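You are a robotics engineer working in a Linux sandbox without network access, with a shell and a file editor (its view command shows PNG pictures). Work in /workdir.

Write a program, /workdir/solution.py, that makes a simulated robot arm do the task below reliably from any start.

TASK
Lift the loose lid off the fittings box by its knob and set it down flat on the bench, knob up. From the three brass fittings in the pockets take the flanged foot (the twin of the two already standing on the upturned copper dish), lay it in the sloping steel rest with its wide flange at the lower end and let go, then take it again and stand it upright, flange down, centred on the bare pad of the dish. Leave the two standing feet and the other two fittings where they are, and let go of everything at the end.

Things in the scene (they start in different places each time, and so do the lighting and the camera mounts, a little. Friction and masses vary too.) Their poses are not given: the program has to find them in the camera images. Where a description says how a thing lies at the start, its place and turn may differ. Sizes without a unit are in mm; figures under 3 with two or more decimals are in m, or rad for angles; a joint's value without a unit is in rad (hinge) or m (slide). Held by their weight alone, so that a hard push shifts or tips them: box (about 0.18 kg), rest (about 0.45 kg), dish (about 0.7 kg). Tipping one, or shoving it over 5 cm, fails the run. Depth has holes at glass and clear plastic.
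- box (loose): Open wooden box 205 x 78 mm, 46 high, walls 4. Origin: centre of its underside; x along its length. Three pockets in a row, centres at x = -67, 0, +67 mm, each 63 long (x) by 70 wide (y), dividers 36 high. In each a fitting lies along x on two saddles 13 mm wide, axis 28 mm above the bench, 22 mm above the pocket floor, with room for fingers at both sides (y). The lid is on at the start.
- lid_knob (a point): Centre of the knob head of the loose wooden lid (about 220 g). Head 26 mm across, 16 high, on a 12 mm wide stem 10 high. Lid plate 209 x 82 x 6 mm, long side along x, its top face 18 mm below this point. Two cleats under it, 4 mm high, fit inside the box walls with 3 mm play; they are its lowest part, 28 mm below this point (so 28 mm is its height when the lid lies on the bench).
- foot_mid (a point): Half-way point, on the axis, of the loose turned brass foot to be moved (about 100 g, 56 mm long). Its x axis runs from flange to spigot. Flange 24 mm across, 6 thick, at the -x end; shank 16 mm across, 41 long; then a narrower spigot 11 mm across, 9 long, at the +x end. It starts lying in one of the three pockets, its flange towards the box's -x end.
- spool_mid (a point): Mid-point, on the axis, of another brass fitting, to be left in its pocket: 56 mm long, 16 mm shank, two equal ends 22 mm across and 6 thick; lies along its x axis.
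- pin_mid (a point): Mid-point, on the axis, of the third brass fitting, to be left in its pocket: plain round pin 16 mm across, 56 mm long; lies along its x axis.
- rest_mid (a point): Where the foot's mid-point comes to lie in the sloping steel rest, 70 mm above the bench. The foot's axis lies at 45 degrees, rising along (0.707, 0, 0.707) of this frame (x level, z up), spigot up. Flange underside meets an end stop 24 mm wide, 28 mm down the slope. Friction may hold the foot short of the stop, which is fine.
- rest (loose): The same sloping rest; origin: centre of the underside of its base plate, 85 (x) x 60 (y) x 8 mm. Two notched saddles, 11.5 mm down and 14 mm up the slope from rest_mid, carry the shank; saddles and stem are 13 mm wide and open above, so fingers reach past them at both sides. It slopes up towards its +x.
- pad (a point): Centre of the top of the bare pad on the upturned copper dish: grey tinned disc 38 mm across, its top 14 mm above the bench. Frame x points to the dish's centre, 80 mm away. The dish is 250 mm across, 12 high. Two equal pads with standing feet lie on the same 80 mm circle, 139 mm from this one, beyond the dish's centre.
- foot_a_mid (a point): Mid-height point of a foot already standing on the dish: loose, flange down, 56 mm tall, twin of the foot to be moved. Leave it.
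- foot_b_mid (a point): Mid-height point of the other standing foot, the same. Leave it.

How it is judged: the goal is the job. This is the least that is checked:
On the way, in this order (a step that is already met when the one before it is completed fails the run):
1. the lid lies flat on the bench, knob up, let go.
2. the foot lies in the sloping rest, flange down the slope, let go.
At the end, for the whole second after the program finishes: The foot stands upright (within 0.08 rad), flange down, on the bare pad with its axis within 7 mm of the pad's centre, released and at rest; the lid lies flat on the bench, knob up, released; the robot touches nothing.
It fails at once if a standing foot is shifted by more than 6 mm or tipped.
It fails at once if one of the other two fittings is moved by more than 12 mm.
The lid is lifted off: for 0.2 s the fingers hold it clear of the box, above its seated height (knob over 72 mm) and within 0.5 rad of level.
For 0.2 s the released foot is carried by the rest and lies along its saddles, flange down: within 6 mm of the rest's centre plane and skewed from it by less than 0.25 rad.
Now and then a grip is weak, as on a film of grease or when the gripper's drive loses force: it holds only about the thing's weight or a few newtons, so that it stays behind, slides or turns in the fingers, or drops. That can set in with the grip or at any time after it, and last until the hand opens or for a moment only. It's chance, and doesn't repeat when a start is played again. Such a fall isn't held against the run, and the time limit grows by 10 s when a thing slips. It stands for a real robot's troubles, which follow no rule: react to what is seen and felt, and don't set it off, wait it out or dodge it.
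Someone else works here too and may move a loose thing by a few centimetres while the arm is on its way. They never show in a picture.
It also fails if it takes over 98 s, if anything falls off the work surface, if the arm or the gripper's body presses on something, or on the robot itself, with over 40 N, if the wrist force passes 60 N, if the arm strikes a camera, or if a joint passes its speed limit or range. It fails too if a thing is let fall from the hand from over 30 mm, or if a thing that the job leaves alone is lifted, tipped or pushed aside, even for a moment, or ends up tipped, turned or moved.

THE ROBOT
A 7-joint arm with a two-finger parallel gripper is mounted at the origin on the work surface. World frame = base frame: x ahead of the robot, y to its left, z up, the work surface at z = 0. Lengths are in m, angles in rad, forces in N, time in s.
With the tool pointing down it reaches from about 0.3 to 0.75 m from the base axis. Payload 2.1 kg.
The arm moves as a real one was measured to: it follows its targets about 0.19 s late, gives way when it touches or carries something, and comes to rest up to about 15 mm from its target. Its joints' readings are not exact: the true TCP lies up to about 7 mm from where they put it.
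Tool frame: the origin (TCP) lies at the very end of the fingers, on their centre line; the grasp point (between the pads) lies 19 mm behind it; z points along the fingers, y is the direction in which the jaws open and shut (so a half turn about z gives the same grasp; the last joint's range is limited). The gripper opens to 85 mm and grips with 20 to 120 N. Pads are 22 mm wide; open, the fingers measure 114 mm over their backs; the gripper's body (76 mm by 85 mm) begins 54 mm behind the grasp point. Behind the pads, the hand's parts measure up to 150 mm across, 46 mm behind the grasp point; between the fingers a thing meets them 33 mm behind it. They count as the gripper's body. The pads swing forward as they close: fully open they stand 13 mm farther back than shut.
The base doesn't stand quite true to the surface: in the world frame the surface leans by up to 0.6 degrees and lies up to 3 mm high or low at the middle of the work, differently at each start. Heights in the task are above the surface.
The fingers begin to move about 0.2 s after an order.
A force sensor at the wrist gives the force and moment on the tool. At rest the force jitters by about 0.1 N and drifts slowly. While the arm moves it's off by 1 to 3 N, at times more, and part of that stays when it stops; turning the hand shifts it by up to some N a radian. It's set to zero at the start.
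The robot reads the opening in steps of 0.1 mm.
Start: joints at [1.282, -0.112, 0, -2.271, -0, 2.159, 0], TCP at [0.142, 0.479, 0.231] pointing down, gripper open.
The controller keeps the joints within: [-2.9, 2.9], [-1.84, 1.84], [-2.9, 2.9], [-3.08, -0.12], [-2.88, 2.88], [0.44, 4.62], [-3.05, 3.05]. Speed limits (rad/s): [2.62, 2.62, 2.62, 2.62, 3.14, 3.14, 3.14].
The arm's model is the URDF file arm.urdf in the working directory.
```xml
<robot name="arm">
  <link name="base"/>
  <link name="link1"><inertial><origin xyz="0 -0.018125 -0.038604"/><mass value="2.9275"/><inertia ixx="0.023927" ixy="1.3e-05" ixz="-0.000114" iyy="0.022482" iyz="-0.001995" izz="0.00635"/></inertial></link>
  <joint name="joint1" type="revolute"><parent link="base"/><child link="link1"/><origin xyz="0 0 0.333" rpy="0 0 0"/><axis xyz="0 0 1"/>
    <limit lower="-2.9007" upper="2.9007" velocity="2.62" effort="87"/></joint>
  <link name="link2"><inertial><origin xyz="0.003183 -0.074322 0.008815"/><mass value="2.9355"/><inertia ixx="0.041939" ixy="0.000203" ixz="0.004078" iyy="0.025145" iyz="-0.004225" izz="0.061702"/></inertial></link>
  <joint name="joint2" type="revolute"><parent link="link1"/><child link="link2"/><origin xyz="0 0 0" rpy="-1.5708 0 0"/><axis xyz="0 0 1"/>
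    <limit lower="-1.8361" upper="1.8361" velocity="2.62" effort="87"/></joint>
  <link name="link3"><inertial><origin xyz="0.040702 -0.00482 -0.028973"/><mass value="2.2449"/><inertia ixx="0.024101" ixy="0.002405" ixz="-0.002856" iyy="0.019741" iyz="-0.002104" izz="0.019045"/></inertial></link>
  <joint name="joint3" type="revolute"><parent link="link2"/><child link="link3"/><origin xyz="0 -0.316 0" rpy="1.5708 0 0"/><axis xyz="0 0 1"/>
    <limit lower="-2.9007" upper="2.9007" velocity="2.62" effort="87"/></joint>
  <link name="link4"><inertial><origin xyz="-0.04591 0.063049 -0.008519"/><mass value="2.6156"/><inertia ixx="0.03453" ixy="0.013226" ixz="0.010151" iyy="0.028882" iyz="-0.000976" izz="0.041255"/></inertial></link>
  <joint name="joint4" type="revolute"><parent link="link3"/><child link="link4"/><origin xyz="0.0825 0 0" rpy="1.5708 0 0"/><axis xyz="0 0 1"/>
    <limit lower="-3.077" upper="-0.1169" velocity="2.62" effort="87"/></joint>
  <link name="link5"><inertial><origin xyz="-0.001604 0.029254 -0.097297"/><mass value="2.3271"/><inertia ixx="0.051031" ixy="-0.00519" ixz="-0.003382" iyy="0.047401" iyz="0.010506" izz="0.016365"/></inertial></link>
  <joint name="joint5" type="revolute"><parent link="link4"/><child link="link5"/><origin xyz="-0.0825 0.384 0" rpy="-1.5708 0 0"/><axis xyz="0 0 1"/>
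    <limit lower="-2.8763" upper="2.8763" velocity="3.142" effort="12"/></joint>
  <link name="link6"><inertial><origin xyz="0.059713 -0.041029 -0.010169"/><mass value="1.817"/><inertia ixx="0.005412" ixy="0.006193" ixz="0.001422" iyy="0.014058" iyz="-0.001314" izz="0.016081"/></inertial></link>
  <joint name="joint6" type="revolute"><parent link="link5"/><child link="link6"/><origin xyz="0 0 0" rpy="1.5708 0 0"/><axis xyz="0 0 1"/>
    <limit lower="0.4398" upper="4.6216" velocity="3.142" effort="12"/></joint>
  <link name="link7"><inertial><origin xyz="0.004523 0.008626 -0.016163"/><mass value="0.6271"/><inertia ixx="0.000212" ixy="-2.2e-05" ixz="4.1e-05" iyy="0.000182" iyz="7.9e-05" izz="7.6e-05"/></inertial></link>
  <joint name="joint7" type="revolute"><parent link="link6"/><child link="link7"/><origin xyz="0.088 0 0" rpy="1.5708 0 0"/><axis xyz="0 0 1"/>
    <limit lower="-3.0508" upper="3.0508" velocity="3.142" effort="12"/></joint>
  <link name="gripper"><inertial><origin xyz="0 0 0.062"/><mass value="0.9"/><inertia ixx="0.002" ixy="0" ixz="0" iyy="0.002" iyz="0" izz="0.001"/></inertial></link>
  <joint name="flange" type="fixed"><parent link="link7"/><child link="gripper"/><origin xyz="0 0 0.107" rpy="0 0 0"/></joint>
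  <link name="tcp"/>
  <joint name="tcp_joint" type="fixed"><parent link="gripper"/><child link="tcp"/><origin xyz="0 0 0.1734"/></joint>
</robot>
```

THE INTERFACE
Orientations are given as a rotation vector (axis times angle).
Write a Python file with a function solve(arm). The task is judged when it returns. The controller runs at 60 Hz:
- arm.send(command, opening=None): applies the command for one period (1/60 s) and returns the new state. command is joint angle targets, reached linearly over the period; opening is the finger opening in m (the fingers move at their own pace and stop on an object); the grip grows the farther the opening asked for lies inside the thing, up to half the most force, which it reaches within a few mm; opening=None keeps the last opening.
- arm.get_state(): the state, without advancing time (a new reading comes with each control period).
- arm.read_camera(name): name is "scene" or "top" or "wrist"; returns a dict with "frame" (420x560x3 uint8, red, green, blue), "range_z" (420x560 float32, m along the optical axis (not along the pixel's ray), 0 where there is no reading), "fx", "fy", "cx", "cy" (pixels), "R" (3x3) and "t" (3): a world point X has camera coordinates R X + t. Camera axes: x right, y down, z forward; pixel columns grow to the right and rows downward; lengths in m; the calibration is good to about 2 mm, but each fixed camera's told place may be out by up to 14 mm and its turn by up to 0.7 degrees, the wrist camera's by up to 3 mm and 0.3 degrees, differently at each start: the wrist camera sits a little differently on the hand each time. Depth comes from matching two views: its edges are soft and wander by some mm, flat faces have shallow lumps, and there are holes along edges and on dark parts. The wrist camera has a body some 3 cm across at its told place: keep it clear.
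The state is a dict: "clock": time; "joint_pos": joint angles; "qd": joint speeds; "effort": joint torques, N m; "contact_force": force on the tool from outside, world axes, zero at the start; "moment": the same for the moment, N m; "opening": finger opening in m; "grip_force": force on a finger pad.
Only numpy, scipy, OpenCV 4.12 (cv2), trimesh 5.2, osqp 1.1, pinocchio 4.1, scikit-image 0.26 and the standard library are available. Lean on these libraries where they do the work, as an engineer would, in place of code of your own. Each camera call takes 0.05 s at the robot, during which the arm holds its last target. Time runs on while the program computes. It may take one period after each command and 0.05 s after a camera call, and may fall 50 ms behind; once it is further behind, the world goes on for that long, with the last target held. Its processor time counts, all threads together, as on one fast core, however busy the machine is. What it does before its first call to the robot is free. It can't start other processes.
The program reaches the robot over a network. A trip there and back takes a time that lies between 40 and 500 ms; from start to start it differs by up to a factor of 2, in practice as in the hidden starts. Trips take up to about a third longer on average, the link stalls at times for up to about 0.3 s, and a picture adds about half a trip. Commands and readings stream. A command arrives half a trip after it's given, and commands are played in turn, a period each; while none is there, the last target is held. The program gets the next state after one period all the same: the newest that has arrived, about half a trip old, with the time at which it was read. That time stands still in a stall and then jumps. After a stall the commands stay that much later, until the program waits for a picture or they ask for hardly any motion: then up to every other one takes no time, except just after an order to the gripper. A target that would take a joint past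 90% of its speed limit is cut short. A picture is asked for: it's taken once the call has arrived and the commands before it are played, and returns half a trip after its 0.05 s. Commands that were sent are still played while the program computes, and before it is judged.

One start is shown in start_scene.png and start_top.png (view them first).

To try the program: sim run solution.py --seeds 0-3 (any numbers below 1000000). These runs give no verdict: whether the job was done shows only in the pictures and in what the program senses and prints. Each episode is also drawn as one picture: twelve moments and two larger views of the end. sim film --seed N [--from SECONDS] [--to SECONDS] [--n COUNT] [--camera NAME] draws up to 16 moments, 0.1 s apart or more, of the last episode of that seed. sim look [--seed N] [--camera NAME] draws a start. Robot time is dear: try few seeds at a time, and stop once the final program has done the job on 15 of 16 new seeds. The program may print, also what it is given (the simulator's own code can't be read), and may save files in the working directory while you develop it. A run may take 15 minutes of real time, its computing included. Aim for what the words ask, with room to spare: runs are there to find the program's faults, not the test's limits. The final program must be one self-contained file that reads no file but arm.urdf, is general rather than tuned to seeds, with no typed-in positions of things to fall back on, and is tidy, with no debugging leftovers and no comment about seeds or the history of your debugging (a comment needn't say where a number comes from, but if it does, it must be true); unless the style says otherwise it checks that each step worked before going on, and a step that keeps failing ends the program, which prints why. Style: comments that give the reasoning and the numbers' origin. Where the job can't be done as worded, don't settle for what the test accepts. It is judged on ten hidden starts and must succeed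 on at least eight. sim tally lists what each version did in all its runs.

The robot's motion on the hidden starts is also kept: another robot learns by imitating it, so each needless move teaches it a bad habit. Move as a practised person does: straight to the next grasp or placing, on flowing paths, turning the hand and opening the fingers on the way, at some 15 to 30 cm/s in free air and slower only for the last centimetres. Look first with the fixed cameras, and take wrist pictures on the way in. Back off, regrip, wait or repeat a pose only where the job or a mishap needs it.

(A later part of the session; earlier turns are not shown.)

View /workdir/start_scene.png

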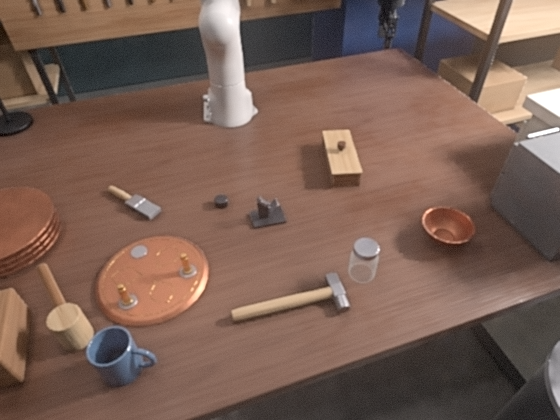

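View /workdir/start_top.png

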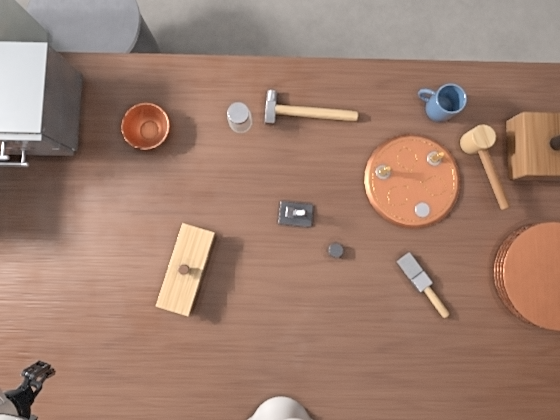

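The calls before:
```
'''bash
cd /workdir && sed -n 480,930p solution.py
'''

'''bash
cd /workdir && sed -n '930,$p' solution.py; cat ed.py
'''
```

```text
        return np.clip(np.nan_to_num(error), -0.004, 0.004)

    def look(self):
        """A picture that also knows the tool's pose at that moment, with the hand masked out."""
        reading = self.robot.arm.read_camera("wrist")
        tool_axes = np.array(reading["R"]).T @ self.axes_in_tool
        picture = Picture(reading, tool_axes @ self.shift)
        picture.tool_axes = tool_axes
        picture.tcp = picture.eye - tool_axes @ (self.eye_in_tool + self.shift)
        x, y, z = cv2.split(cv2.transform(picture.points, np.c_[tool_axes.T, -picture.tcp @ tool_axes]))
        beside = abs(y) > self.robot.state["opening"] / 2 - 0.001
        hand = picture.valid & (z < 0.001) & (abs(x) < 0.024) & (beside | (z < -0.05))
        # A held foot's flange is wider than the opening, and may stand out beside the pads.
        flange = picture.brass & (abs(y) < 0.0135) & (z > -0.05) & ((abs(x) > 0.014) | (abs(y) < 0.009) | (z > -0.002))
        picture.hand = hand & ~flange
        picture.valid &= ~grow(picture.hand, 5)
        picture.level()
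        return picture


class Survey:
    """What the top camera sees at the start: rough places of things, and a height map of the bench."""

    CELL = 0.005
    CORNER = np.array([0.0, -0.7])
    SHAPE = (200, 280)

    def __init__(self, reading):
        picture = Picture(reading)
        picture.level()
        cells = self.cell(picture.points[picture.valid])
        index = np.ravel_multi_index(cells, self.SHAPE)
        count = np.bincount(index, minlength=np.prod(self.SHAPE)).reshape(self.SHAPE)

        def average(values):
            total = np.bincount(index, values[picture.valid], count.size).reshape(self.SHAPE)
            return (total / np.maximum(count, 1)).astype(np.float32)
        self.heights = average(picture.height)
        self.saturation = average(picture.saturation)
        # Cells without a reading are behind something, glass, or off the bench.
        self.taken = (abs(cv2.blur(self.heights, (3, 3))) > 0.007) | (cv2.medianBlur((count == 0).astype(np.uint8), 3) > 0)
        self.knob, self.box_yaw = self.find_box(picture)
        self.rest = self.find_rest(picture)
        self.pad, self.standing = self.find_pads()

    def cell(self, points):
        cells = ((points[..., :2] - self.CORNER) / self.CELL).astype(int)
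        return np.clip(cells[..., 0], 0, self.SHAPE[0] - 1), np.clip(cells[..., 1], 0, self.SHAPE[1] - 1)

    @staticmethod
    def find_box(picture):
        """The broad face about 52 mm high that has the lid's outline."""
        lid_high = picture.near((0, 0), 0.9) & (picture.height > 0.042) & (picture.height < 0.085)
        lid_high = cv2.medianBlur(lid_high.astype(np.uint8), 3) > 0
        found = []
        for blob in blobs(grow(shrink(lid_high, 13), 13), 1000):
            centre, length, width, yaw = rectangle(picture.points[blob & picture.valid][:, :2])
            misfit = np.abs([length, width] - LID_SIZE).sum() + 2 * abs(np.median(picture.height[blob]) - 0.052)
            found.append((misfit, centre, yaw))
        misfit, centre, yaw = min(found, key=lambda f: f[0], default=(1, 0, 0))
        if misfit > 0.06:
            raise GiveUp("the top camera doesn't show the box")
        return np.r_[centre, 0.070], yaw

    @staticmethod
    def find_rest(picture):
        """A small, tall, sloping thing (measured: 52 x 24 mm, 75 high) on a low grey plate."""
        tall = picture.near((0, 0), 0.85) & (picture.height > 0.03)
        plate = (picture.saturation < 0.6 * np.median(picture.saturation)) & (picture.height < 0.016)
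        found = []
        for blob in blobs(grow(tall, 3), 40):
            xy, height = picture.points[blob & tall][:, :2], picture.height[blob & tall]
            centre, length, width, _ = rectangle(xy)
            misfit = abs(length - 0.052) + abs(width - 0.024) + abs(np.percentile(height, 95) - 0.072)
            if misfit < 0.05:
                yaw = bearing(np.linalg.eigh(np.cov(xy.T))[1][:, 1])
                if np.cov(xy @ direction(yaw)[:2], height)[0, 1] < 0:
                    yaw += np.pi
                found.append((misfit - 0.1 * plate[picture.near(centre, 0.04)].mean(), centre, wrap(yaw)))
        if not found:
            raise GiveUp("the top camera doesn't show the rest")
        _, centre, yaw = min(found, key=lambda f: f[0])
        return Rest(np.r_[centre, REST_HEIGHT], yaw)

    def find_pads(self):
        """The dish is a low disc; of three places spread evenly round it, one is grey and two are tall."""
        low = ((self.heights > 0.007) & (self.heights < 0.02)).astype(np.float32)
        disc = cv2.getStructuringElement(cv2.MORPH_ELLIPSE, (49, 49)).astype(np.float32)
        cover = cv2.filter2D(low, -1, disc / disc.sum(), borderType=cv2.BORDER_CONSTANT)
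        if cover.max() < 0.6:
            raise GiveUp("the top camera doesn't show the dish")
        centre = self.CORNER + self.CELL * (np.argwhere(cover > cover.max() - 0.02).mean(0) + 0.5)
        angles = np.radians(np.arange(0, 360, 2))
        ring = centre + PAD_CIRCLE * np.c_[np.cos(angles), np.sin(angles)]
        colour = cv2.blur(self.saturation, (5, 5))[self.cell(ring)]
        tall = np.clip(cv2.blur(cv2.dilate(self.heights, np.ones((5, 5))), (3, 3))[self.cell(ring)] / 0.04, 0, 1)
        best = np.argmax(np.roll(tall, 60) + np.roll(tall, -60) - 2 * tall - 2 * colour / np.median(colour))
        return np.r_[ring[best], PAD_HEIGHT], ring[[best - 60, best - 120]]

    def lid_removed(self):
        cells = self.cell(outline(self.knob, self.box_yaw, LID_SIZE + 0.005, 0.003))
        self.heights[cells] = 0.046

    def highest(self, points, margin):
        """Top of whatever stands within the margin of the points."""
        size = 2 * round(margin / self.CELL) + 1
        return min(float(cv2.dilate(self.heights, np.ones((size, size)))[self.cell(points)].max()), 0.15)

    def tall_things(self):
        """Points on the tops of the things that are higher than the box."""
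        cells = np.argwhere(self.heights > 0.06)
        return np.c_[self.CORNER + self.CELL * (cells + 0.5), self.heights[tuple(cells.T)]]

    def free_spot(self, near, yaw, size, avoid):
        """The closest place in easy reach for a rectangle, with room round it and away from avoid's points."""
        taken = self.taken.copy()
        taken[self.cell(avoid)] = True
        room = cv2.distanceTransform((~taken).astype(np.uint8), cv2.DIST_L2, 3) * self.CELL
        steps = np.arange(-0.3, 0.3, 0.01)
        spots = near[:2] + np.stack(np.meshgrid(steps, steps), -1).reshape(-1, 2)
        reach = np.linalg.norm(spots, axis=1)
        spots = spots[(reach > 0.36) & (reach < 0.70) & (spots[:, 0] > 0.2)]
        least = room[self.cell(spots[:, None] + outline(np.zeros(2), yaw, size))].min(1)
        # 40 mm of room covers the top camera's error; less is taken only if it saves a long way.
        cost = np.linalg.norm(spots - near[:2], axis=1) + 10 * np.maximum(0.04 - least, 0)
        if least[np.argmin(cost)] < 0.015:
            raise GiveUp("there is no free place on the bench")
        return spots[np.argmin(cost)]


def outline(centre, yaw, size, spacing=0.02):
    """A grid of points that covers a rectangle."""
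    lines = [np.linspace(-side / 2, side / 2, int(side / spacing) + 2) for side in size]
    grid = np.stack(np.meshgrid(*lines), -1).reshape(-1, 2)
    return centre[:2] + grid @ np.array([direction(yaw), direction(yaw + np.pi / 2)])[:, :2]


# ---------------------------------------------------------------- things in wrist pictures

def find_plate(picture, place):
    """The lid's plate near a place, as (point, normal, pixels)."""
    raised = picture.near(place, 0.2) & (picture.height > 0.005)
    plane = fit_plane(picture.points[raised & picture.near(place, 0.085)], 0.8)
    if plane is None:
        return None
    origin, normal = plane
    on_plane = raised & (abs(picture.points @ normal.astype(np.float32) - origin @ normal) < 0.0025)
    parts = blobs(on_plane, 1500)
    return (origin, normal, parts[0]) if parts else None


def find_lid(picture, place):
    plate = find_plate(picture, place)
    if plate is None:
        return None
    origin, normal, pixels = plate
    over = picture.points @ normal.astype(np.float32) - origin @ normal
    centre, _, _, yaw = rectangle(thin(picture.points[pixels], 3000)[:, :2])
    # The knob's top face is 26 mm over the plate and 26 mm across.
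    for blob in blobs(picture.near(centre, 0.08) & (over > 0.021) & (over < 0.03), 150):
        top = picture.points[blob]
        middle = top.mean(0)
        if 0.009 < np.percentile(np.linalg.norm(top - middle, axis=1), 90) < 0.016:
            return Lid(middle + (KNOB_OVER_PLATE - (middle - origin) @ normal) * normal, normal, yaw)
    return None


def along_and_off(points, foot):
    offset = points - foot.mid
    along = offset @ foot.axis
    return along, np.sqrt(np.maximum((offset ** 2).sum(1) - along ** 2, 0))


def foot_distance(points, foot):
    along, off = along_and_off(points, foot)
    ends = np.maximum(FOOT_PARTS[:, :1] - along, along - FOOT_PARTS[:, 1:2])
    sides = off - FOOT_PARTS[:, 2:]
    return (np.hypot(np.maximum(ends, 0), np.maximum(sides, 0)) + np.minimum(np.maximum(ends, sides), 0)).min(0)


def fit_foot(points, guess):
    """The foot that fits the points best, and the share of them that it explains."""
    points = thin(points, 350).astype(float)
    across = np.linalg.svd(guess.axis[None])[2][1:]

    def foot(x):
        return Foot(guess.mid + x[:3], unit(guess.axis + 40 * x[3:] @ across))
    found = foot(robust_fit(lambda x: foot_distance(points, foot(x)), np.zeros(5), 0.001))
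    return found, np.mean(abs(foot_distance(points, found)) < 0.002)


def shows_foot_end_on(picture, foot):
    """Seen along its axis a foot has little outline, but its tip is a thin post well clear of all else."""
    angles = np.linspace(0, 2 * np.pi, 16, endpoint=False)
    ring = np.c_[np.cos(angles), np.sin(angles)] @ np.linalg.svd(foot.axis[None])[2][1:]
    tip = picture.depth_at(foot.mid + FOOT_HALF * foot.axis + 0.002 * ring)
    round_tip = picture.depth_at(foot.mid + FOOT_HALF * foot.axis + 0.0095 * ring)
    flange = picture.depth_at(foot.mid - 0.022 * foot.axis + 0.010 * ring)
    return np.mean(abs(tip) < 0.005) > 0.5 and np.mean(round_tip > 0.012) > 0.5 and np.mean(abs(flange) < 0.006) > 0.15


def shows_foot(picture, foot):
    """Whether the depth picture has a foot's outline there: 24 mm wide, then 16, then 11.

    The spool measures 22, 16, 22 and the pin 16 all along.
    """
    if foot.axis[2] > 0.95 or foot.axis @ unit(picture.eye - foot.mid) > 0.87:
        return shows_foot_end_on(picture, foot)
    sideways = np.arange(-0.015, 0.0151, 0.0005)
    across = unit(np.cross(foot.axis, foot.mid - picture.eye))

    def width(stations):
        probes = foot.mid + np.array(stations)[:, None, None] / 1000 * foot.axis + sideways[:, None] * across
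        gap = picture.depth_at(probes)
        solid = (gap > -0.025) & (gap < 0.005)
        # Holes in the depth count as solid between solid points, and hidden points count towards an upper bound.
        filled = np.maximum.accumulate(solid, 1) & np.maximum.accumulate(solid[:, ::-1], 1)[:, ::-1] & np.isnan(gap)
        return np.median((solid | filled).sum(1)) / 2, np.median((~(gap >= 0.005) & (abs(sideways) < 0.0101)).sum(1)) / 2
    flange, shank, spigot = width([-26, -25, -24, -23]), width([-12, -6, 0, 6, 12]), width([22, 23, 24, 25])
    return 19.5 < flange[0] < 29 and 12 < shank[0] < 22 and 7 < spigot[0] and spigot[1] < 16.5


def fit_feet(points, eye):
    """Feet fitted to a blob of points in each way it might lie, as (foot, explained share), best first."""
    centre = points.mean(0)
    axis = np.linalg.eigh(np.cov(points.T))[1][:, 2]
    middle = centre + np.mean(np.percentile((points - centre) @ axis, [1, 99])) * axis
    # The visible side of the shank is about 6 mm nearer than its axis.
    middle = middle + 0.006 * unit(np.cross(axis, np.cross(centre - eye, axis)))
    guesses = [Foot(middle, axis), Foot(middle, -axis)]
    if abs(axis[2]) > 0.8:
        tip = points[points[:, 2] > np.percentile(points[:, 2], 98) - 0.003].mean(0)
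        guesses.append(Foot(tip - FOOT_HALF * UP, UP))
    return sorted((fit_foot(points, guess) for guess in guesses), key=lambda fit: -fit[1])


def fitting_blobs(picture, mask):
    """The points of each blob in a mask that is about as long as a fitting."""
    mask = mask & grow(shrink(cv2.medianBlur(mask.astype(np.uint8), 3) > 0, 5), 7)
    for blob in blobs(grow(mask, 3), 150)[:8]:
        points = picture.points[blob & mask]
        along = points @ np.linalg.eigh(np.cov(points.T))[1][:, 2]
        first, last = np.percentile(along, [1, 99])
        if 0.03 < last - first < 0.2:
            # Seen at a slant, fittings in neighbouring pockets (67 mm apart) run together.
            count = round((last - first + 0.011) / 0.067)
            piece = np.clip((count * (along - first) / (last - first)).astype(int), 0, count - 1)
            yield from (points[piece == i] for i in range(count) if np.sum(piece == i) > 100)


def find_foot(picture, place, radius, wanted):
    """The wanted foot nearest to a place. Colour proposes, the surest shade first; the outline decides."""
    region = picture.near(place, radius) & (picture.height > 0.003)
    for mask in (picture.yellow(6), picture.yellow(8.5), picture.brass):
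        for points in sorted(fitting_blobs(picture, mask & region), key=lambda p: np.linalg.norm((p.mean(0) - place)[:2])):
            for foot, explained in fit_feet(points, picture.eye):
                if explained > 0.6 and wanted(foot) and shows_foot(picture, foot):
                    return foot
    return None


def refit_foot(picture, expected):
    points = picture.points[picture.brass & picture.near(expected.mid, 0.05)]
    points = points[foot_distance(points, expected) < 0.007]
    if len(points) < 250:
        return None
    foot, explained = fit_foot(points, expected)
    return foot if explained > 0.7 else None


def track_foot(picture, expected):
    """The foot, if it is about where it is expected."""
    foot = refit_foot(picture, expected)
    return foot if foot and shows_foot(picture, foot) else None


def find_held_foot(picture, expected):
    """The foot between the fingers, in the tool frame; it may have slid or turned from where it was."""
    axes, tcp = picture.tool_axes, picture.tcp
    points = picture.points[picture.brass & picture.near(tcp, 0.06)]
    local = (points - tcp) @ axes
    points = points[(abs(local[:, 1]) < 0.013) & (np.linalg.norm(local, axis=1) < 0.058) & (local[:, 2] > -0.048)]
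    if len(points) < 250:
        return None
    foot, explained = fit_foot(points, Foot(tcp + axes @ expected.mid, axes @ expected.axis))
    if explained < 0.85:
        foot, explained = max([(foot, explained + 0.03)] + fit_feet(points, picture.eye), key=lambda fit: fit[1])
    # The flat pads keep its axis in their plane.
    held = Foot((foot.mid - tcp) @ axes, unit(foot.axis @ axes * [1, 0, 1]))
    return held if explained > 0.6 and abs(held.mid[1]) < 0.004 and np.linalg.norm(held.mid) < 0.045 else None


# The rest's upper parts as boxes (low corner, high corner); sizes that the description lacks were measured
# in wrist pictures. The stem is in the rest's frame; bed, step under the flange and stop in the slope's frame.
REST_STEM = np.array([[-2.5, -6, 0], [14, 6, 50]]) / 1000
REST_SLOPED = np.array([[[-14, -6, -20], [17, 6, -8]],
                        [[-30, -6, -20], [0, 6, -14.5]],
                        [[-32, -11.5, -18], [-28, 11.5, 6]]]) / 1000
REST_PLATE = np.array([0.042, 0.0295])  # half sizes, less 0.5 mm for the soft depth edge


def rest_distance(rim, upper, x, y, yaw):
    """Distances of rim points from the base plate's outline and of upper points from the upper parts."""
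    turn = pin.rpy.rpyToMatrix(0, 0, yaw)
    rim, upper = (rim - [x, y, 0]) @ turn, (upper - [x, y, 0]) @ turn
    sloped = (upper - REST_HEIGHT * UP) @ pin.rpy.rpyToMatrix(0, -REST_SLOPE, 0)
    upper = np.minimum(box_distance(upper, *REST_STEM), box_distance(sloped, REST_SLOPED[:, :1], REST_SLOPED[:, 1:]).min(0))
    return np.r_[box_distance(rim[:, :2], -REST_PLATE, REST_PLATE), upper]


def find_rest(picture, expected, foot):
    """The rest, near where it is expected and turned about the same way. The foot's points are left out."""
    def levelled(points):
        height = picture.height_of(points)
        return np.c_[(points - height[:, None] * picture.normal)[:, :2], height].astype(float)
    region = picture.near(expected.mid, 0.12)
    flat = region & (picture.height > 0.005) & (picture.height < 0.0105) & (picture.saturation < 60)
    beside_bench = grow(picture.valid & (picture.height < 0.004), 3)
    # Where the depth jumps, its soft edges give points in mid-air.
    smooth = cv2.morphologyEx(picture.depth, cv2.MORPH_GRADIENT, np.ones((3, 3))) < 0.006
    tall = region & smooth & (picture.height > 0.02) & (picture.height < 0.08) & ~picture.brass
    for blob in blobs(grow(shrink(cv2.medianBlur(flat.astype(np.uint8), 3) > 0, 5), 11), 500)[:3]:
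        centre = rectangle(picture.points[blob & flat][:, :2])[0]
        rim = levelled(thin(picture.points[blob & flat & beside_bench], 150))
        upper = picture.points[tall & picture.near(centre, 0.045)]
        upper = levelled(thin(upper[foot_distance(upper, foot) > 0.003], 150))
        if len(rim) < 50:
            continue
        # A foot may hide the upper parts, and then the plate alone must do.
        upper = upper[:len(upper) * (len(upper) >= 40)]
        # Part of the plate may be hidden too, so the fit starts once from each of its visible ends.
        along = direction(expected.yaw)[:2]
        ends = np.percentile((rim[:, :2] - centre) @ along, [5, 95]) + REST_PLATE[0] * np.array([1, -1])
        fits = [robust_fit(lambda p: rest_distance(rim, upper, *p), np.r_[centre + end * along, expected.yaw], 0.001)
                for end in ends]
        x, y, yaw = min(fits, key=lambda p: np.minimum(abs(rest_distance(rim, upper, *p)), 0.003).sum())
        good = abs(rest_distance(rim, upper, x, y, yaw)) < 0.002
        if good[:len(rim)].mean() > 0.7 and good[len(rim):].sum() >= 0.6 * len(upper) and abs(yaw - expected.yaw) < 0.7:
            base = np.array([x, y, 0])
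            return Rest(base - picture.height_of(base) * UP + REST_HEIGHT * picture.normal, yaw)
    return None


def find_pad(picture, expected):
    """Centre of the bare pad: a circle fitted to the line where its grey meets the dish's copper."""
    low = picture.near(expected, 0.095) & (picture.height > -0.003) & (picture.height < 0.018)
    grey = low & (picture.saturation < 50)
    copper = low & (picture.saturation >= 50) & (picture.hue < 14)
    found = []
    for blob in blobs(cv2.medianBlur(grey.astype(np.uint8), 5), 300)[:5]:
        face = picture.points[blob & grey]
        level = np.median(face[:, 2])
        rays = picture.rays[(blob & grow(copper, 3) & ~shrink(blob, 3))]
        if len(rays) < 30:
            continue
        edge = (picture.eye + rays * ((level - picture.eye[2]) / rays[:, 2:]))[:, :2]

        def misfit(centre):
            return np.linalg.norm(edge - centre, axis=1) - PAD_RADIUS
        centre = robust_fit(misfit, face[:, :2].mean(0).astype(float), 0.0007)
        # The other pads are 139 mm away, so within half of that it can only be the bare one.
        if np.mean(abs(misfit(centre)) < 0.0015) > 0.6 and np.linalg.norm(centre - expected[:2]) < 0.069:
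            found.append(np.r_[centre, level])
    return min(found, key=lambda pad: np.linalg.norm(pad - expected), default=None)


# ---------------------------------------------------------------- the job

class Job:
    def __init__(self, arm):
        self.robot = Robot(arm)
        self.survey = Survey(arm.read_camera("top"))
        self.camera = WristCamera(self.robot)
        self.lid = Lid(self.survey.knob, UP, self.survey.box_yaw)
        self.rest, self.pad = self.survey.rest, self.survey.pad
        self.box = None          # the lid as it was seen on the box
        self.bias = np.zeros(3)  # wrist camera's places minus top camera's
        self.bench = 0.0         # the bench's height by the box, as the joints read it
        self.held = None         # the foot in the tool frame
        self.rested = False

    def look(self, slowing=0.6):
        self.robot.slow_down(slowing)
        return self.camera.look()

    def travel(self, pose, hang=0.0):
        """Go to a pose, arching over what stands on the way. A carried thing hangs that far under the TCP."""
        robot = self.robot
        start = robot.goal
        distance = np.linalg.norm(pose[:2] - start[:2])
        clear = self.survey.highest(np.linspace(start[:3], pose[:3], 40) - self.bias, 0.06) + hang + 0.02
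        if distance > 0.06 and clear > min(start[2], pose[2]):
            for share in (0.02 / distance, 1 - 0.03 / distance):
                via = start + share * (pose - start)
                via[2] = max(via[2], clear)
                robot.move(via)
        robot.move(pose)

    def look_down_on(self, spot, height):
        """A picture with the spot in its middle, clear of the fingers."""
        yaw = bearing(spot) + np.clip(self.robot.goal[3] - bearing(spot), -2.4, 2.4)
        self.robot.move(within_reach(np.r_[spot[:2] + 0.02 * direction(yaw)[:2], height, yaw, -0.25, 0]))
        return self.look(1.3)

    def rise(self):
        """Straight up, to where the fingers are clear of everything on the bench."""
        goal = self.robot.goal
        self.robot.move(within_reach(shifted(goal, max(0.115 - goal[2], 0) * UP)), BRISK)

    # ---- the lid

    def lid_grasp(self):
        """Jaws across the lid, and square to it if it has come to lie tilted."""
        knob, normal, yaw = self.lid
        yaw = nearest_yaw(yaw, knob, bearing(knob), np.pi)
        pitch, roll = 0.0, 0.0
        if normal[2] < np.cos(0.06):
            pitch, roll = -np.arcsin(normal @ direction(yaw)), -np.arcsin(normal @ direction(yaw + np.pi / 2))
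        return pose_holding(KNOB_IN_HAND, knob, yaw, pitch, roll)

    def see_lid(self):
        picture = self.look()
        lid = find_lid(picture, self.lid.knob)
        if lid is None:
            raise Mishap("the lid's knob isn't in sight")
        self.lid, self.bench = lid, lid.knob[2] - picture.height_of(lid.knob)

    def lid_is_down(self, picture):
        """Whether the lid's plate is level and, on its cleats, 10 mm over the bench."""
        plate = find_plate(picture, self.lid.knob)
        if plate is None:
            return False
        origin, normal, _ = plate
        height = KNOB_OVER_CLEATS - KNOB_OVER_PLATE
        return angle_between(normal, picture.normal) < 0.05 and abs(picture.height_of(origin) - height) < 0.003

    def take_lid(self):
        robot = self.robot
        robot.move(backed_off(self.lid_grasp(), 0.03), BRISK)
        self.see_lid()
        if self.box is None or self.lid.normal[2] > 0.998 and abs(self.lid.knob[2] - self.box.knob[2]) < 0.003:
            self.box = self.lid
        if np.linalg.norm((self.lid_grasp() - robot.goal)[:2]) > 0.012:
            robot.move(backed_off(self.lid_grasp(), 0.025), BRISK)
        if not robot.arrive(self.lid_grasp(), 1.5 * SLOW, 0.004, 8):
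            raise Mishap("the fingers met something on the way to the knob")
        robot.grip(0.026, LID_WEIGHT)

    def carry_lid(self, yaw):
        """Lift the held lid and bring it over a free place on the bench."""
        robot = self.robot
```

```text
        robot = self.robot
        # The lid stays off the box, and off the way from there to the rest.
        avoid = np.r_[outline(self.box.knob, self.box.yaw, LID_SIZE), np.linspace(self.box.knob, self.rest.mid, 30)[:, :2]]
        spot = self.survey.free_spot(robot.goal[:3] - self.bias, yaw, LID_SIZE, avoid - self.bias[:2]) + self.bias[:2]
        # The cleats, 19 mm under the fingertips, pass 25 mm over the box and whatever else is on the way.
        swept = np.linspace(robot.goal[:2], spot, 10)[:, None] + outline(-self.bias, yaw, LID_SIZE)
        carry = max(robot.goal[2] + 0.015, self.bench + self.survey.highest(swept, 0.015) + 0.044)
        robot.move(np.r_[robot.goal[:2], carry, yaw, 0, 0], 0.7 * BRISK)
        robot.move(np.r_[spot, carry, yaw, 0, 0], 0.8 * FAST)
        robot.move(np.r_[spot, self.bench + 0.045, yaw, 0, 0], BRISK)

    def set_lid_down(self):
        robot = self.robot
        yaw = robot.goal[3]
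        for _ in range(TRIES):
            self.carry_lid(yaw)
            # The plate shows whether the lid has slid or tilted in the fingers.
            picture = self.look()
            knob, normal = picture.tcp + picture.tool_axes @ KNOB_IN_HAND, -picture.tool_axes[:, 2]
            plate = find_plate(picture, picture.tcp)
            if plate:
                origin, normal, _ = plate
                knob += (KNOB_OVER_PLATE - (knob - origin) @ normal) * normal
            pitch = np.arcsin(picture.tool_axes[2, 0]) + np.arcsin((normal - picture.normal) @ direction(yaw))
            place = np.r_[robot.goal[:2], knob[2] + KNOB_OVER_CLEATS - picture.height_of(knob)]
            pose = pose_holding((knob - picture.tcp) @ picture.tool_axes, place, yaw, np.clip(pitch, -0.6, 0.6))
            robot.move(shifted(pose, 0.018 * UP), BRISK)
            robot.arrive(pose, 0.8 * SLOW, 0.0025, 4)
            if robot.position[2] < pose[2] + 0.008:
                robot.release(0.07)
                self.lid = Lid(place, UP, yaw)
                return
            print("lid: it met something on the bench, trying another place")
            self.survey.taken[self.survey.cell(outline(place - self.bias, yaw, LID_SIZE / 2))] = True
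        raise GiveUp("the lid finds no free place on the bench")

    def look_into_box(self):
        """A picture from where all three pockets show past the hand."""
        robot = self.robot
        yaw = nearest_yaw(self.box.yaw, self.box.knob, robot.goal[3], np.pi)
        view = within_reach(np.r_[self.box.knob + 0.018 * direction(yaw) + 0.045 * UP, yaw, -0.15, 0])
        robot.move(view + (robot.goal - view) * min(1, 0.02 / np.linalg.norm((robot.goal - view)[:3])))
        robot.move(view, BRISK)
        return self.look(0.9)

    def search_lid(self, place):
        """Find the lid near a place or where it was last seen, and return the picture."""
        self.rise()
        for spot, height in ((place, 0.14), (self.lid.knob, 0.2)):
            picture = self.look_down_on(spot, height)
            lid = find_lid(picture, place) or find_lid(picture, self.lid.knob)
            if lid:
                self.lid = lid
                return picture
        raise GiveUp("the lid isn't in sight with its knob up")

    def open_box(self):
        """Returns a picture of the open box."""
        robot = self.robot
        robot.opening = 0.06
        robot.move(backed_off(self.lid_grasp(), 0.075))
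        self.see_lid()
        # The top camera is off by about the same everywhere; over 30 mm it is the box that was moved.
        bias = (self.lid.knob - self.survey.knob) * [1, 1, 0]
        self.bias = bias * min(1, 0.03 / np.linalg.norm(bias))
        self.survey.lid_removed()
        self.rest, self.pad = Rest(self.rest.mid + self.bias, self.rest.yaw), self.pad + self.bias
        for _ in range(TRIES):
            try:
                self.take_lid()
                self.set_lid_down()
                robot.move(shifted(robot.goal, 0.045 * UP), 1.3 * BRISK)
                picture = self.look_into_box()
                if self.lid_is_down(picture):
                    return picture
                place = self.lid.knob
            except Mishap as mishap:
                print("lid:", mishap)
                place = robot.position
                robot.release(0.06)
            if self.lid_is_down(self.search_lid(place)):
                return self.look_into_box()
        raise GiveUp("the lid couldn't be set on the bench")

    # ---- the foot

    def next_slope(self, foot):
        """The slope of the foot's axis at the next placing. Lying flat, it can get upright only by way of the rest."""
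        return np.pi / 2 if self.rested and foot.axis[2] > 0.5 else REST_SLOPE

    def surroundings(self, foot, picture):
        """Points of other things round the foot, counted from its middle."""
        own = picture.near(foot.mid, 0.04)
        own[own] = foot_distance(picture.points[own], foot) < 0.002
        # The soft edges of foot and fingers trail off into points in mid-air, so they are left out too.
        others = picture.near(foot.mid, 0.085) & (picture.height > 0.004) & ~grow(own, 11) & ~grow(picture.hand, 15)
        points = thin(picture.points[others], 3000)
        tall = self.survey.tall_things() + self.bias + self.bench * UP
        # The top camera's places are too rough for what is close by.
        tall = tall[abs(np.linalg.norm((tall - foot.mid)[:, :2], axis=1) - 0.11) < 0.05]
        return np.r_[points[foot_distance(points, foot) > 0.0045], tall] - foot.mid

    def foot_grasp(self, foot, around):
        """Pose and opening for taking the foot, as near the ideal as the reach and the things round it allow."""
        slope = np.arcsin(foot.axis[2])
        turn = self.next_slope(foot) - slope
        current = self.robot.goal[3]
        # With the camera on the flange's side (side 1) it sees the foot best. A standing foot has no sides.
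        sides = [(current, 1)] if foot.axis[2] > 0.99 else [(bearing(foot.axis), 1), (bearing(foot.axis) + np.pi, -1)]
        # Lean is the share of the turn made up in advance; slide is a shift along the foot, spin a swing round it.
        options = []
        for yaw, side in sides:
            yaw = nearest_yaw(yaw, foot.mid, current)
            turning = 0.3 * abs(yaw - current) + 1.2 * (side < 0) + 9 * (abs(yaw - bearing(foot.mid)) > 2.8)
            for lean, slide, spin, opening in product((0.5, 0.35, 0.2, 0, 0.7), (0, 0.007, -0.005, 0.012),
                                                      (0, 0.35, -0.35, 0.8, -0.8, 1.5, -1.5), (0.03, 0.024)):
                cost = turning + abs(lean - 0.5) + 50 * abs(slide) + 1.5 * abs(spin) + 50 * (0.03 - opening)
                options.append((cost, yaw, -side * lean * turn, slope + lean * turn, slide, spin, opening))

        ground = foot.mid[2] + np.min(FOOT_PARTS[:, :2] * np.sin(slope) - FOOT_PARTS[:, 2:] * np.cos(slope))
        best_cost, best = np.inf, None
        for cost, yaw, pitch, steepness, slide, spin, opening in sorted(options):
            if cost >= best_cost:
                break
            if steepness > 0.7:
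                # End on: the upper half of the shank lies along the middle of the pads.
                along, depth = 0.008, 0.012
            else:
                # Across, at the centre of mass, and so shallow that the tips stay above the rest's bed.
                along, depth = -0.004, 0.006
            pose = pose_holding(np.array([0, 0, -depth]), foot.mid + (along + slide) * foot.axis, yaw, pitch)
            pose = turned_about(pose, foot.mid, foot.axis, spin)
            # The pads' lowest corner stays 2 mm off what the foot lies on, at the price of a shallower grip.
            axes = rotation(pose)
            raised = max(0, ground + 0.002 + abs(axes[2, :2]) @ [0.011, opening / 2 + 0.008] - pose[2])
            pose = shifted(pose, raised * UP)
            if raised > 0.005 or axes[2, 2] > -0.7:
                continue
            # A few hits are stray points from the depth picture's soft edges.
            hits = hand_hits(pose, opening, foot.mid + around)
            cost += 80 * raised + 100 * overreach(backed_off(pose, 0.03)) + 0.3 * max(hits - 2, 0)
            if cost < best_cost and hits < 15 and overreach(pose) < 0.025:
                best_cost, best = cost, (pose, opening)
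        if best is None:
            raise GiveUp("the foot lies where the fingers can't get at it without pushing something")
        return best

    def take_foot(self, foot, picture):
        robot = self.robot
        around = self.surroundings(foot, picture)
        pose, robot.opening = self.foot_grasp(foot, around)
        for _ in range(TRIES):
            off = pose - robot.goal
            aside = np.linalg.norm(np.cross(off[:3], rotation(pose)[:, 2]))
            if np.linalg.norm(off[:3]) < 0.04 and aside < 0.012 and abs(off[3:]).max() < 0.2:
                break
            if abs(off[3]) > 0.5:
                self.rise()
                robot.move(within_reach(np.r_[backed_off(pose, 0.05)[:2], robot.goal[2], pose[3:]]))
            if np.linalg.norm(off[:3]) > 0.05:
                robot.move(within_reach(backed_off(pose, 0.05)), 0.7 * FAST)
            robot.move(backed_off(pose, 0.03), BRISK)
            picture = self.look()
            before, foot = foot, track_foot(picture, foot) or find_foot(picture, foot.mid, 0.1, self.is_loose)
            if foot is None:
                raise Mishap("it is no longer in sight")
            # From close up the hand hides much, so the earlier view is kept unless things have moved.
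            kept = around if np.linalg.norm(foot.mid - before.mid) < 0.008 else around[:0]
            around = np.r_[kept, self.surroundings(foot, picture)]
            pose, robot.opening = self.foot_grasp(foot, around)
        else:
            raise Mishap("it doesn't keep still")
        if not robot.arrive(pose, SLOW, 0.0028, 7):
            raise Mishap("the fingers met something on the way to it")
        robot.grip(0.016, FOOT_WEIGHT)
        position, axes = robot.fk(robot.state["joint_pos"])
        self.held = Foot((foot.mid - position) @ axes * [1, 0, 1], unit(foot.axis @ axes * [1, 0, 1]))
        if self.in_rest(foot):
            # Straight up, the flange would graze the lower saddle.
            robot.move(shifted(pose, 0.025 * direction(self.rest.yaw, 2.0)), 0.7 * BRISK)
            robot.move(shifted(robot.goal, 0.015 * UP), BRISK)
        else:
            # A pocket leaves 3.5 mm at either end until the foot is over the walls.
            robot.move(shifted(pose, 0.015 * UP), 0.7 * BRISK)
            robot.move(shifted(pose, 0.05 * UP), BRISK)

    def held_slope(self):
        """Slope of the held foot's axis when the hand is upright, counted from tool x."""
        return np.arctan2(-self.held.axis[2], self.held.axis[0])

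    def rest_pose(self):
        """The foot 1 mm over the saddles and 3 mm short of the stop, to slide home when let go."""
        pitch, yaw = min((wrap(REST_SLOPE - self.held_slope()), self.rest.yaw),
                         (wrap(np.pi - REST_SLOPE - self.held_slope()), self.rest.yaw + np.pi), key=lambda o: abs(o[0]))
        mid = self.rest.mid + 0.003 * direction(self.rest.yaw, REST_SLOPE) + 0.001 * direction(self.rest.yaw, REST_SLOPE + np.pi / 2)
        return pose_holding(self.held.mid, mid, nearest_yaw(yaw, mid, self.robot.goal[3]), pitch)

    def pad_pose(self):
        """The foot upright with its flange just on the pad. Any yaw will do, so the hand keeps its own."""
        yaw = bearing(self.pad) + np.clip(self.robot.goal[3] - bearing(self.pad), -2.4, 2.4)
        return pose_holding(self.held.mid, self.pad + (FOOT_HALF - 0.0005) * UP, yaw, wrap(np.pi / 2 - self.held_slope()))

    def see_rest(self, picture):
        held = Foot(picture.tcp + picture.tool_axes @ self.held.mid, picture.tool_axes @ self.held.axis)
        rest = find_rest(picture, self.rest, held)
        self.rest = rest or self.rest
        return rest is not None

    def see_pad(self, picture):
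        pad = find_pad(picture, self.pad)
        self.pad = self.pad if pad is None else pad
        return pad is not None

    def place_foot(self, target_pose, see_target, way_in, name):
        """Carry the foot to a target, looking at both from 60 and from 15 mm, and let go. way_in points back from it."""
        robot = self.robot
        self.travel(shifted(target_pose(), 0.06 * UP), 0.03)
        seen, misses = False, 0
        for _ in range(2 + TRIES):
            picture = self.look(0.6 if seen else 0.75)
            self.held = find_held_foot(picture, self.held) or self.held
            seen = see_target(picture) or seen
            pose = target_pose()
            if abs(pose[4]) > 0.95:
                self.put_aside()
                raise Mishap("it turned too far in the fingers")
            if not seen:
                misses += 1
                robot.move(shifted(pose, 0.09 * UP + 0.04 * direction(2.1 * misses)))
                continue
            near = shifted(pose, 0.015 * way_in())
            off = near - robot.goal
            if np.linalg.norm(off[:3]) > 0.006 or abs(off[3:]).max() > 0.12:
                if np.linalg.norm(np.cross(off[:3], way_in())) > 0.012:
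                    robot.move(shifted(pose, 0.04 * way_in()), BRISK)
                robot.move(near, BRISK)
                continue
            robot.arrive(pose, 0.7 * SLOW, 0.0015, 3.5)
            if np.linalg.norm(robot.position - pose[:3]) < 0.005:
                robot.release(0.036)
                position, axes = robot.fk(robot.state["joint_pos"])
                return Foot(position + axes @ self.held.mid, axes @ self.held.axis)
            print(f"foot: it met the {name} too early, aiming again")
            robot.move(near, SLOW)
        self.put_aside()
        raise Mishap(f"it couldn't be lined up with the {name}")

    def put_aside(self):
        """Lower the held foot until it touches a free part of the bench, and let go."""
        robot = self.robot
        avoid = outline(self.lid.knob - self.bias, self.lid.yaw, LID_SIZE)
        spot = self.survey.free_spot(robot.goal[:3] - self.bias, 0, np.array([0.1, 0.1]), avoid) + self.bias[:2]
        self.travel(np.r_[spot, 0.08, robot.goal[3], 0, 0], 0.05)
        picture = self.look()
        bench = picture.tcp[2] - picture.height_of(picture.tcp)
        robot.arrive(np.r_[spot, bench + 0.003, robot.goal[3:]], SLOW, 0.002, 3.5)
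        robot.release(0.036)

    def in_rest(self, foot):
        offset = foot.mid - self.rest.mid
        slope = direction(self.rest.yaw, REST_SLOPE)
        return np.linalg.norm(np.cross(offset, slope)) < 0.005 and abs(offset @ slope) < 0.012 and angle_between(foot.axis, slope) < 0.17

    def on_pad(self, foot):
        base = foot.mid - FOOT_HALF * foot.axis
        return foot.axis[2] > np.cos(0.15) and np.linalg.norm((base + foot.mid)[:2] / 2 - self.pad[:2]) < 0.005

    def is_loose(self, foot):
        """Whether a foot is not one of the two that stand on the dish."""
        standing = self.survey.standing + (self.pad - self.survey.pad)[:2]
        return abs(foot.axis[2]) < 0.9 or np.linalg.norm(standing - foot.mid[:2], axis=1).min() > 0.05

    def search_foot(self, place):
        """Look for the foot where it was last, then from higher up, then at brass that any camera shows."""
        robot = self.robot
        robot.opening = 0.07
        glimpses, visited = [], [place]

        def views():
            yield place, 0.15
            yield place, 0.25
            for spots in (lambda: glimpses[:], lambda: self.brass_spots(place)):
                for spot in spots():
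                    if min(np.linalg.norm((spot - other)[:2]) for other in visited) > 0.05:
                        visited.append(spot)
                        yield spot, 0.15
        self.rise()
        for spot, height in islice(views(), 9):
            picture = self.look_down_on(spot, height)
            foot = find_foot(picture, spot, 0.35, self.is_loose)
            if foot and np.linalg.norm(foot.mid[:2]) > 0.8:
                raise GiveUp("the foot has rolled out of reach")
            if foot:
                return foot, picture
            for points in fitting_blobs(picture, picture.yellow(6) & picture.near((0, 0), 0.8)):
                foot, explained = fit_feet(points, picture.eye)[0]
                if explained > 0.9 and self.is_loose(foot):
                    glimpses.append(foot.mid)
        raise GiveUp("the foot is nowhere in sight")

    def brass_spots(self, place):
        """Places of yellow things of the foot's length in the fixed cameras, nearest first."""
        spots = []
        for name in ("scene", "top"):
            picture = Picture(self.robot.arm.read_camera(name))
            picture.level()
            brass = picture.yellow(5) & (picture.saturation > 80) & picture.near((0, 0), 0.8) & ~picture.near((0, 0), 0.25) & (abs(picture.height) < 0.05)
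            for blob in blobs(brass, 15):
                points = picture.points[blob]
                spot = points.mean(0)
                if 0.025 < rectangle(points[:, :2])[1] < 0.075:
                    spots.append(spot)
        return sorted(spots, key=lambda spot: np.linalg.norm(spot - place))

    def lay_in_rest(self):
        """Returns the foot as it is then seen, and the picture."""
        robot = self.robot
        foot = self.place_foot(self.rest_pose, self.see_rest, lambda: direction(self.rest.yaw, 2.0), "rest")
        # The open fingers swing round the foot to the next grip, a little way back for the look.
        yaw = robot.goal[3]
        side = np.sign(np.cos(yaw - self.rest.yaw))
        robot.move(pose_holding(np.array([0, 0, 0.006]), self.rest.mid + 0.006 * foot.axis, yaw, -side * np.pi / 8), BRISK)
        picture = self.look()
        return track_foot(picture, Foot(self.rest.mid, direction(self.rest.yaw, REST_SLOPE))), picture

    def stand_on_pad(self):
        """Returns the foot as it is then seen, and the picture."""
        robot = self.robot
        foot = self.place_foot(self.pad_pose, self.see_pad, lambda: UP, "pad")
        robot.move(backed_off(robot.goal, 0.05), BRISK)
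        picture = self.look()
        self.see_pad(picture)
        return track_foot(picture, foot), picture

    def move_foot(self, picture):
        robot = self.robot
        place = self.box.knob
        foot = find_foot(picture, place, 0.15, self.is_loose)
        # Two rounds do the job; the others are for mishaps.
        for _ in range(2 + TRIES):
            if foot is None:
                foot, picture = self.search_foot(place)
            if np.linalg.norm(foot.mid - self.rest.mid) < 0.05:
                self.rest = find_rest(picture, self.rest, foot) or self.rest
                self.rested = self.rested or self.in_rest(foot)
            if self.rested and self.on_pad(foot):
                return
            try:
                upright = self.next_slope(foot) > REST_SLOPE
                self.take_foot(foot, picture)
                foot, picture = self.stand_on_pad() if upright else self.lay_in_rest()
                place = self.pad if upright else self.rest.mid
            except Mishap as mishap:
                print("foot:", mishap)
                foot, place = None, robot.position
                robot.release(0.03)
        if foot is None or not (self.rested and self.on_pad(foot)):
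            raise GiveUp("the foot couldn't be stood on the pad")


def solve(arm):
    try:
        job = Job(arm)
        job.move_foot(job.open_box())
        job.robot.wait(0.2)
        print("done: the lid lies on the bench and the foot stands on the pad")
    except (GiveUp, Mishap) as reason:
        print("stopped:", reason)
s=open('solution.py').read()
def rep(a,b):
    global s
    assert s.count(a)==1,(a,s.count(a));s=s.replace(a,b)
def span(a,b,new):
    global s
    assert s.count(a)==1,(a,s.count(a))
    i=s.index(a);j=s.index(b,i);s=s[:i]+new+s[j:]
def save(): open('solution.py','w').write(s)
```

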